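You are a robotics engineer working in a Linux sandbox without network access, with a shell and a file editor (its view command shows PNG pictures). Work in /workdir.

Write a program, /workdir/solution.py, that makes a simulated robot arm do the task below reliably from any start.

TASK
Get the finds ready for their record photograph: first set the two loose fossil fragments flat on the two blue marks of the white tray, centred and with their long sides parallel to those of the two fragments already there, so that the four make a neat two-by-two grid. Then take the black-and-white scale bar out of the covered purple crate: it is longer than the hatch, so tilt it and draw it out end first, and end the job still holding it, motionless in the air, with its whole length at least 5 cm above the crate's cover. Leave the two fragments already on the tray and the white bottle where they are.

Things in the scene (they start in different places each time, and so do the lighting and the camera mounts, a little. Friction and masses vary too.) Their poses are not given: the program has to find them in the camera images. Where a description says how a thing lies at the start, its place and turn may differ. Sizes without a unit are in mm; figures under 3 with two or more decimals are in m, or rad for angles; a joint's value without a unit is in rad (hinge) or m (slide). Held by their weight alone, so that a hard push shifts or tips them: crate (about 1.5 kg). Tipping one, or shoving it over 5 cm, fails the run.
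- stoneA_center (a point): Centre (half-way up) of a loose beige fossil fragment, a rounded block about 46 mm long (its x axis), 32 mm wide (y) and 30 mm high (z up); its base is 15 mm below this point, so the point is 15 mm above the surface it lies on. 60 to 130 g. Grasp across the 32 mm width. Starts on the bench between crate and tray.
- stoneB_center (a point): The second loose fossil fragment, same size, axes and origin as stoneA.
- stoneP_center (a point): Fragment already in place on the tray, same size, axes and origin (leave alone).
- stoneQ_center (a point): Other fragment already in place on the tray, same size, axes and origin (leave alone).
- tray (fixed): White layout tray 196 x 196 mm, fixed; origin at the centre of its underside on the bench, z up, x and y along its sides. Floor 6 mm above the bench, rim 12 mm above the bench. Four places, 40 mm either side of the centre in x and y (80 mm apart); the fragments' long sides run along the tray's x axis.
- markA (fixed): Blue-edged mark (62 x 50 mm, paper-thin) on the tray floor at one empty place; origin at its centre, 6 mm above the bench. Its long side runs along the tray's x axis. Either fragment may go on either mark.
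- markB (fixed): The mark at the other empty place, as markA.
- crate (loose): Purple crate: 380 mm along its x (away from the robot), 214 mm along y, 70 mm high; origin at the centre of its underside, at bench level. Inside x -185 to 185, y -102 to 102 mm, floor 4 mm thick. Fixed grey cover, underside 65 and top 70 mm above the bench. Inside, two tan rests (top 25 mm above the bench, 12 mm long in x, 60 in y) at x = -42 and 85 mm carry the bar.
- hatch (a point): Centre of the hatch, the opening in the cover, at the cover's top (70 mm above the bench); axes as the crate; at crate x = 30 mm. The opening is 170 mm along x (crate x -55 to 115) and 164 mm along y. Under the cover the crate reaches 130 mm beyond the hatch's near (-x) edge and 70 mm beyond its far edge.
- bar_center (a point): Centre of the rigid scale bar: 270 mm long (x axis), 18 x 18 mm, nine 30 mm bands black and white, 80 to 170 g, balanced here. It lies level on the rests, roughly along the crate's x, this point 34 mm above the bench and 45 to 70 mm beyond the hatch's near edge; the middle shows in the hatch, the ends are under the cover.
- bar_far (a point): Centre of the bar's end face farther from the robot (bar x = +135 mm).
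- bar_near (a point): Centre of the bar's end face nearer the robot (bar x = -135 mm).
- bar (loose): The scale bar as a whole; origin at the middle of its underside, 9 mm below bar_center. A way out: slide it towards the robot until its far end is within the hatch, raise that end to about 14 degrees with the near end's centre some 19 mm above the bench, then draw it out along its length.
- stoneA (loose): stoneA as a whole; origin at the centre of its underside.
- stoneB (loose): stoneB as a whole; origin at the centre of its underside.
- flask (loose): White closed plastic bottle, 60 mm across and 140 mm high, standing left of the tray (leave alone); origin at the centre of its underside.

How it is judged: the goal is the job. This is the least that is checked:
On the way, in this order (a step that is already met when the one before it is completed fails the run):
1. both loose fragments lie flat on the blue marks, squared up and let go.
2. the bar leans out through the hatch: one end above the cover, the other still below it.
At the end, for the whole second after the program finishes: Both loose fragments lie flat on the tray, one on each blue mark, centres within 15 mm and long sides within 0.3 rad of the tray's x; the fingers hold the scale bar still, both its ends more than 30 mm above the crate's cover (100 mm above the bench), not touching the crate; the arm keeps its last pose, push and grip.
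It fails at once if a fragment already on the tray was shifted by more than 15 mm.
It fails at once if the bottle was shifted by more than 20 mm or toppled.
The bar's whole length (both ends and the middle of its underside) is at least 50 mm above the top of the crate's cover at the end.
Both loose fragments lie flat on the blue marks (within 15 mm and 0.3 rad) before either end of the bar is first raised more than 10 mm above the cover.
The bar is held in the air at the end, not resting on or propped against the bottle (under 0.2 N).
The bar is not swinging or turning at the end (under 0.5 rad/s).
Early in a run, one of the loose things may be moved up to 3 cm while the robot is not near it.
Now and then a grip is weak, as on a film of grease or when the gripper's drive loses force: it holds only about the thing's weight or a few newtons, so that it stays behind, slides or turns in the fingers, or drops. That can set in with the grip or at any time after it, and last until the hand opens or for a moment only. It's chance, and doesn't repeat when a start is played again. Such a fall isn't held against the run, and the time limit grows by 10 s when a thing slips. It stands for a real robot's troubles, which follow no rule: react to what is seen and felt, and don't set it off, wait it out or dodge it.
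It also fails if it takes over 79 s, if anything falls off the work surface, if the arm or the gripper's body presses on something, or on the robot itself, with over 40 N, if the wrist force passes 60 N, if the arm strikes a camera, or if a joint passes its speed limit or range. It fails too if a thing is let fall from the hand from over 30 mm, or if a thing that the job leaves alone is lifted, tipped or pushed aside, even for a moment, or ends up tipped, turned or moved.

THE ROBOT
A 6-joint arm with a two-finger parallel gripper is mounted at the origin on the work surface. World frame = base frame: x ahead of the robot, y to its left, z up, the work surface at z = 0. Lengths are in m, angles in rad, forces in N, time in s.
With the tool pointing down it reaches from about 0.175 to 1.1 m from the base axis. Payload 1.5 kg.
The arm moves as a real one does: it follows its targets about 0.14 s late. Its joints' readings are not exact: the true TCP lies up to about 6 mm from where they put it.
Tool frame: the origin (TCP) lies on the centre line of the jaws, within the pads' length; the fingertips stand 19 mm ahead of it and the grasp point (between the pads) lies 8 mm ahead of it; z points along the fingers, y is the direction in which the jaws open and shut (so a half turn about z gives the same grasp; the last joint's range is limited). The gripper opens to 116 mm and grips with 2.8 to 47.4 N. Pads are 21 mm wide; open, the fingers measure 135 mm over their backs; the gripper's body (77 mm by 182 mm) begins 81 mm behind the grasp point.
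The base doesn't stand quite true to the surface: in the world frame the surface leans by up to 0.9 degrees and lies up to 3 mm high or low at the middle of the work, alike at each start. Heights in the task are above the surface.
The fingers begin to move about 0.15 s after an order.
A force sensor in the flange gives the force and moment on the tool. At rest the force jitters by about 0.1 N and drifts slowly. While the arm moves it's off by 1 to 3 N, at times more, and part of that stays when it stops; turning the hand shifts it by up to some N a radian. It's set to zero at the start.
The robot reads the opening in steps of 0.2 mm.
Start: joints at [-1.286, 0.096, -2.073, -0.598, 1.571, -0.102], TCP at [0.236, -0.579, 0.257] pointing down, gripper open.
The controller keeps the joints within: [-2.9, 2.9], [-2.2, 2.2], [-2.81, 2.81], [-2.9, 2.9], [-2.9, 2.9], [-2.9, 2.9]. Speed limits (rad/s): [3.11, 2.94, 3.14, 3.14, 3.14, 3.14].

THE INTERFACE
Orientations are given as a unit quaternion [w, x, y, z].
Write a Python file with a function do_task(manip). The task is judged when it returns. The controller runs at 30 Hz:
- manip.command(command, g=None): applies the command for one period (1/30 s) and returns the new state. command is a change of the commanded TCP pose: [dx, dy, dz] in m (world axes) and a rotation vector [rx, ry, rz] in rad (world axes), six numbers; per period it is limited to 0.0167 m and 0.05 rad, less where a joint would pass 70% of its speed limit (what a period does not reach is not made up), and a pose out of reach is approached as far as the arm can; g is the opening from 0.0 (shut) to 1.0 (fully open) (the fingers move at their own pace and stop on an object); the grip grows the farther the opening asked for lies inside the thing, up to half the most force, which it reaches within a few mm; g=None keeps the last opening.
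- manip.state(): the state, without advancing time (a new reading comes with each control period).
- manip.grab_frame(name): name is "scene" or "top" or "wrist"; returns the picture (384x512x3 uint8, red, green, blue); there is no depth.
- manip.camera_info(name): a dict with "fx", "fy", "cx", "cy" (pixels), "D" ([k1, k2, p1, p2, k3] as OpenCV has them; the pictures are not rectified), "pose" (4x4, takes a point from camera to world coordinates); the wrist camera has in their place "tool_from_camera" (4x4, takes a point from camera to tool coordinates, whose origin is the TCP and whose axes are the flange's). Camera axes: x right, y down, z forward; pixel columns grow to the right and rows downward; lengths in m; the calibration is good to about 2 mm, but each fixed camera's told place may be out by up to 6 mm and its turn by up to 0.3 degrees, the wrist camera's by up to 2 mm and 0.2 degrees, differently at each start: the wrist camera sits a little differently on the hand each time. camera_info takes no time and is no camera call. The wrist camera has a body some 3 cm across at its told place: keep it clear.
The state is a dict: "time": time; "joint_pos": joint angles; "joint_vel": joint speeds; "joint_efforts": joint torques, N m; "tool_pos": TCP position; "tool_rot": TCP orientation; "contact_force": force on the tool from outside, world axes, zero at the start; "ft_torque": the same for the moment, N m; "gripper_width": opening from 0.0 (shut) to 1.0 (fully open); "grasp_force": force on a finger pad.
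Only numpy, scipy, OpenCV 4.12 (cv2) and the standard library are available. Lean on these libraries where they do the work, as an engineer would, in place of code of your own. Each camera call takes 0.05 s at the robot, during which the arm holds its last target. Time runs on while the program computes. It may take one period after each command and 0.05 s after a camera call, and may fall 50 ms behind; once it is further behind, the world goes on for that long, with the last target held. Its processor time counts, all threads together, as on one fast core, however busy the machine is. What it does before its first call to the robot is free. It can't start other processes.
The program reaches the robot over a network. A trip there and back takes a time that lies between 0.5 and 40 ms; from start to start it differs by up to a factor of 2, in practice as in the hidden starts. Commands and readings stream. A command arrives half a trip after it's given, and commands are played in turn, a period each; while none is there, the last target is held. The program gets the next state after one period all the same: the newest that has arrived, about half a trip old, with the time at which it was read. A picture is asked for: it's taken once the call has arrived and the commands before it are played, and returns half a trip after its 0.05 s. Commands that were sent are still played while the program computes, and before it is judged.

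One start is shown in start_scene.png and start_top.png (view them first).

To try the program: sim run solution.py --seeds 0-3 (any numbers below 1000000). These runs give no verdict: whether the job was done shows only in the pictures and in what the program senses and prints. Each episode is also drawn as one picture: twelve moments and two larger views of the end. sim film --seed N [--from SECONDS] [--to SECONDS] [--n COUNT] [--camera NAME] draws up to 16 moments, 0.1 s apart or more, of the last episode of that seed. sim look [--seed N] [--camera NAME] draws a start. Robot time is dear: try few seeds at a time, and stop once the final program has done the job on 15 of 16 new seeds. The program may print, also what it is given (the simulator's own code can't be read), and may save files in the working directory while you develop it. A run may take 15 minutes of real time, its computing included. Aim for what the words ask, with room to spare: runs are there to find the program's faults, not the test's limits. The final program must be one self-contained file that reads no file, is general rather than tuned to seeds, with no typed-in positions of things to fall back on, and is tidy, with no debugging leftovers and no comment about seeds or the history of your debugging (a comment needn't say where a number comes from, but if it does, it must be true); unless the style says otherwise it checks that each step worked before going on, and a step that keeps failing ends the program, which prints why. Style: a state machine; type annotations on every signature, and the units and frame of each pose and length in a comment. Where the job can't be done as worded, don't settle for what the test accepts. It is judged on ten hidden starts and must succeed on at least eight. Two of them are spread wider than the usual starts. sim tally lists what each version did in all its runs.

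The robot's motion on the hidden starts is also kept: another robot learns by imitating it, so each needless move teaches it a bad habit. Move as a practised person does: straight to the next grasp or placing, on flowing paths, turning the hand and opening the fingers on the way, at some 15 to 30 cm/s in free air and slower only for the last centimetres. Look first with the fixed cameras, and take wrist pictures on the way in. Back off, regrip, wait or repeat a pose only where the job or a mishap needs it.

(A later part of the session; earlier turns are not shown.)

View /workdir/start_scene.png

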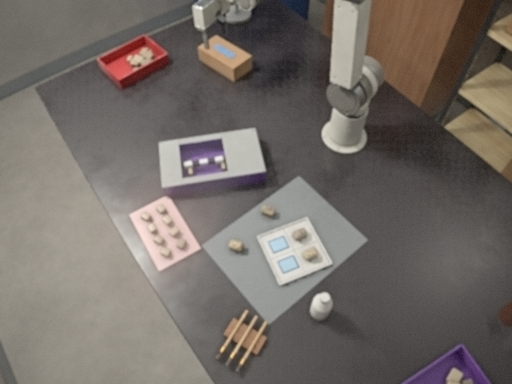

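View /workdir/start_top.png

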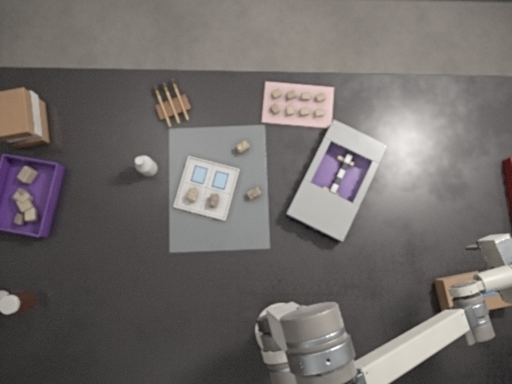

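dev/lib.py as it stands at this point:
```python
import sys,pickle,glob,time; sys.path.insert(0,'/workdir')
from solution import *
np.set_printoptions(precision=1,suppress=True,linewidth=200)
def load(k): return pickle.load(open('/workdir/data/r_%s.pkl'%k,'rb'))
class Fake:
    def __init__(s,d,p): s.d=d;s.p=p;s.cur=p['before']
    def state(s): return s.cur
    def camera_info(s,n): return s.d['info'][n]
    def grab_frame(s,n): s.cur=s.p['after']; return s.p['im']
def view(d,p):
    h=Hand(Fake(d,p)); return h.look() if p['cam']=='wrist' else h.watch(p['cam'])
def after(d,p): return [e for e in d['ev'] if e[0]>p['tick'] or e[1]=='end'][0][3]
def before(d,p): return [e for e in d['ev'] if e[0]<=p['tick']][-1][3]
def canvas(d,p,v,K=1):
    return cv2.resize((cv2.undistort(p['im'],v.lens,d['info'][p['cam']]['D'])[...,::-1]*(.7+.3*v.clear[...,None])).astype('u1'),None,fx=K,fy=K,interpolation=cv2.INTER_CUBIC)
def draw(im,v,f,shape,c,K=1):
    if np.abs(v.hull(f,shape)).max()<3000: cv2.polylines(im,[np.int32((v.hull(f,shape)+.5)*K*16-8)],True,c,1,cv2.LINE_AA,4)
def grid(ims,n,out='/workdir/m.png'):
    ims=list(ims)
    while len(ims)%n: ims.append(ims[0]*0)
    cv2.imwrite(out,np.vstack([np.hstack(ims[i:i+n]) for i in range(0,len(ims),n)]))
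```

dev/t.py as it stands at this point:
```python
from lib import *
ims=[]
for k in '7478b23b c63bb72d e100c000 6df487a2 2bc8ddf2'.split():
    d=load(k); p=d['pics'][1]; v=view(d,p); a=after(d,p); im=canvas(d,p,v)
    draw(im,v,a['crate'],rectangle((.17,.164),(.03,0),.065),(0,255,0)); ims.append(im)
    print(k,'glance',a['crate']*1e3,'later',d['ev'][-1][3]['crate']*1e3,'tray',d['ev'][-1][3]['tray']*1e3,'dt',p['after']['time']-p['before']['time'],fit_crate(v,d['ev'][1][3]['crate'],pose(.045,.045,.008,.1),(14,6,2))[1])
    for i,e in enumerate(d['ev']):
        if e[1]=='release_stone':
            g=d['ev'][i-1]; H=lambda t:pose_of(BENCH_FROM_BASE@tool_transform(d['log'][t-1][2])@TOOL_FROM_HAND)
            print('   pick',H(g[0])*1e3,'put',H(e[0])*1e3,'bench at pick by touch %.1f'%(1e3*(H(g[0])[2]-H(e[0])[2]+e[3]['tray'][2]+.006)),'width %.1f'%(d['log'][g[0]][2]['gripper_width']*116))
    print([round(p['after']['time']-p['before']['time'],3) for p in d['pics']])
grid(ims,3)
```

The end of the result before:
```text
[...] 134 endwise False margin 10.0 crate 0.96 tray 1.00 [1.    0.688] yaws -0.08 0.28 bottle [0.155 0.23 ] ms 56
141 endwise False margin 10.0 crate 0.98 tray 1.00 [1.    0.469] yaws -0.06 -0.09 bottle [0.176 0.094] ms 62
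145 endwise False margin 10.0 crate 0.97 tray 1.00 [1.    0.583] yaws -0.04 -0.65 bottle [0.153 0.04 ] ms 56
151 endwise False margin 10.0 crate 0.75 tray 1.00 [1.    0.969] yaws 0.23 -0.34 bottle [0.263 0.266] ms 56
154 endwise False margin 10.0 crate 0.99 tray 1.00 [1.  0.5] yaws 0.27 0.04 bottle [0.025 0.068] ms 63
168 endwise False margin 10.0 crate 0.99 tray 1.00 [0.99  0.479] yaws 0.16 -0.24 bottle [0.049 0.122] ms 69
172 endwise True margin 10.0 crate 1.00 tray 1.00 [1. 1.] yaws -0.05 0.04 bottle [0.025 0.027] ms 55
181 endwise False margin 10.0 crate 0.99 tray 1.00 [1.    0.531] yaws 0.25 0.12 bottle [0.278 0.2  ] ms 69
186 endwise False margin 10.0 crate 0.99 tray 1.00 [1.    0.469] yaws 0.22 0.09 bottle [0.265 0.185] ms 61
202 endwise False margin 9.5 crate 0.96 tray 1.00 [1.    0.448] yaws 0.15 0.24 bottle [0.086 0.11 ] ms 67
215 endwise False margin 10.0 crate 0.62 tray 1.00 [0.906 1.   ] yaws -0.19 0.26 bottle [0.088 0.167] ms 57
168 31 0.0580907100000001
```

```bash
cd /workdir; cat > dev/t.py <<'E'
from lib import *
np.set_printoptions(precision=3)
D=pickle.load(open(sorted(glob.glob('/workdir/data/p0_*'))[0],'rb'))
ims=[]
for s in (0,3,9,130,43,202):
    ci=D['top'][1]; bgr=cv2.imread(f'data/top_{s}.png'); v=View(bgr[...,::-1].copy(),ci,BENCH_FROM_BASE@ci['pose'])
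    st=find_stones(v,lambda a:0.,lambda a:-.15<a[1]<.2 and .35<a[0]<.72 and not False)
    q=min(st[:4],key=lambda q:fit_stone(v,q,pose(.005,.005,0,.1),(2,))[1]); u,w=v.project(q,[[0,0,.015]])[0].astype(int)
    K=10; im=cv2.resize(bgr,None,fx=K,fy=K,interpolation=cv2.INTER_CUBIC); draw(im,v,q,STONE_SHAPE,(0,255,0),K); ims.append(im[(w-16)*K:(w+16)*K,(u-16)*K:(u+16)*K]); print(q,v.beige[w,u-10:u+10].round())
for s in range(6):
    ci=D['scene'][1]; bgr=cv2.imread(f'data/scene_{s}.png'); v=View(bgr[...,::-1].copy(),ci,BENCH_FROM_BASE@ci['pose'])
    m=v.tint(v.violet)>.035; print(find_tray(v),[b.size for b in v.blobs(m,.07,9,17)])
    im=bgr.copy(); im[m]=(0,255,0); ims.append(cv2.resize(im[60:220,130:290],(320,320)))
grid(ims,6)
E
python3 dev/t.py
```

View /workdir/m.png

```text
[ 0.568  0.01   0.    -0.253  0.   ] [ 6.  6.  8. 11. 16. 23. 31. 38. 43. 45. 45. 45. 46. 47. 48. 49. 48. 47. 43. 36.]
[ 0.481 -0.072  0.     0.538  0.   ] [21. 30. 41. 50. 57. 62. 65. 66. 65. 63. 60. 55. 48. 41. 32. 23. 15. 10.  6.  4.]
[ 0.626 -0.015  0.    -0.065  0.   ] [16. 24. 34. 44. 53. 58. 61. 62. 62. 61. 61. 60. 58. 54. 47. 39. 30. 21. 14.  7.]
[0.551 0.006 0.    0.007 0.   ] [ 4.  4.  5.  8. 13. 20. 28. 36. 42. 47. 51. 52. 54. 56. 56. 56. 52. 47. 39. 30.]
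[ 0.552 -0.085  0.    -0.037  0.   ] [23. 31. 39. 46. 49. 52. 53. 53. 53. 53. 53. 53. 52. 50. 45. 38. 29. 21. 14. 11.]
[0.532 0.018 0.    0.067 0.   ] [21. 32. 42. 52. 60. 65. 67. 67. 66. 65. 64. 61. 58. 53. 44. 33. 23. 14.  8.  5.]
Tray(frame=array([ 0.432,  0.417,  0.   , -0.303,  0.   ]), marks=[0, 2]) [array([0.26, 0.1 ]), array([0.391, 0.276]), array([0.197, 0.136]), array([0.376, 0.33 ]), array([0.279, 0.143]), array([0.061, 0.04 ])]
Tray(frame=array([0.422, 0.166, 0.   , 0.035, 0.   ]), marks=[0, 2]) [array([0.268, 0.103]), array([0.437, 0.286]), array([0.071, 0.05 ]), array([0.357, 0.339]), array([0.637, 0.492]), array([0.233, 0.214])]
Tray(frame=array([ 0.377,  0.352,  0.   , -0.184,  0.   ]), marks=[0, 1]) [array([0.3  , 0.114]), array([0.389, 0.277]), array([0.353, 0.318]), array([0.061, 0.055])]
Tray(frame=array([0.557, 0.309, 0.   , 0.027, 0.   ]), marks=[2, 3]) [array([0.299, 0.114]), array([0.408, 0.266]), array([0.361, 0.325]), array([0.041, 0.032])]
Tray(frame=array([0.484, 0.407, 0.   , 0.028, 0.   ]), marks=[0, 3]) [array([0.338, 0.134]), array([0.035, 0.012]), array([0.034, 0.025]), array([0.344, 0.217]), array([0.064, 0.039]), array([0.424, 0.34 ]), array([0.074, 0.038]), array([0.091, 0.048])]
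Tray(frame=array([ 0.422,  0.402,  0.   , -0.19 ,  0.   ]), marks=[2, 3]) [array([0.207, 0.078]), array([0.416, 0.257]), array([0.087, 0.037]), array([0.367, 0.324]), array([0.047, 0.04 ])]
```

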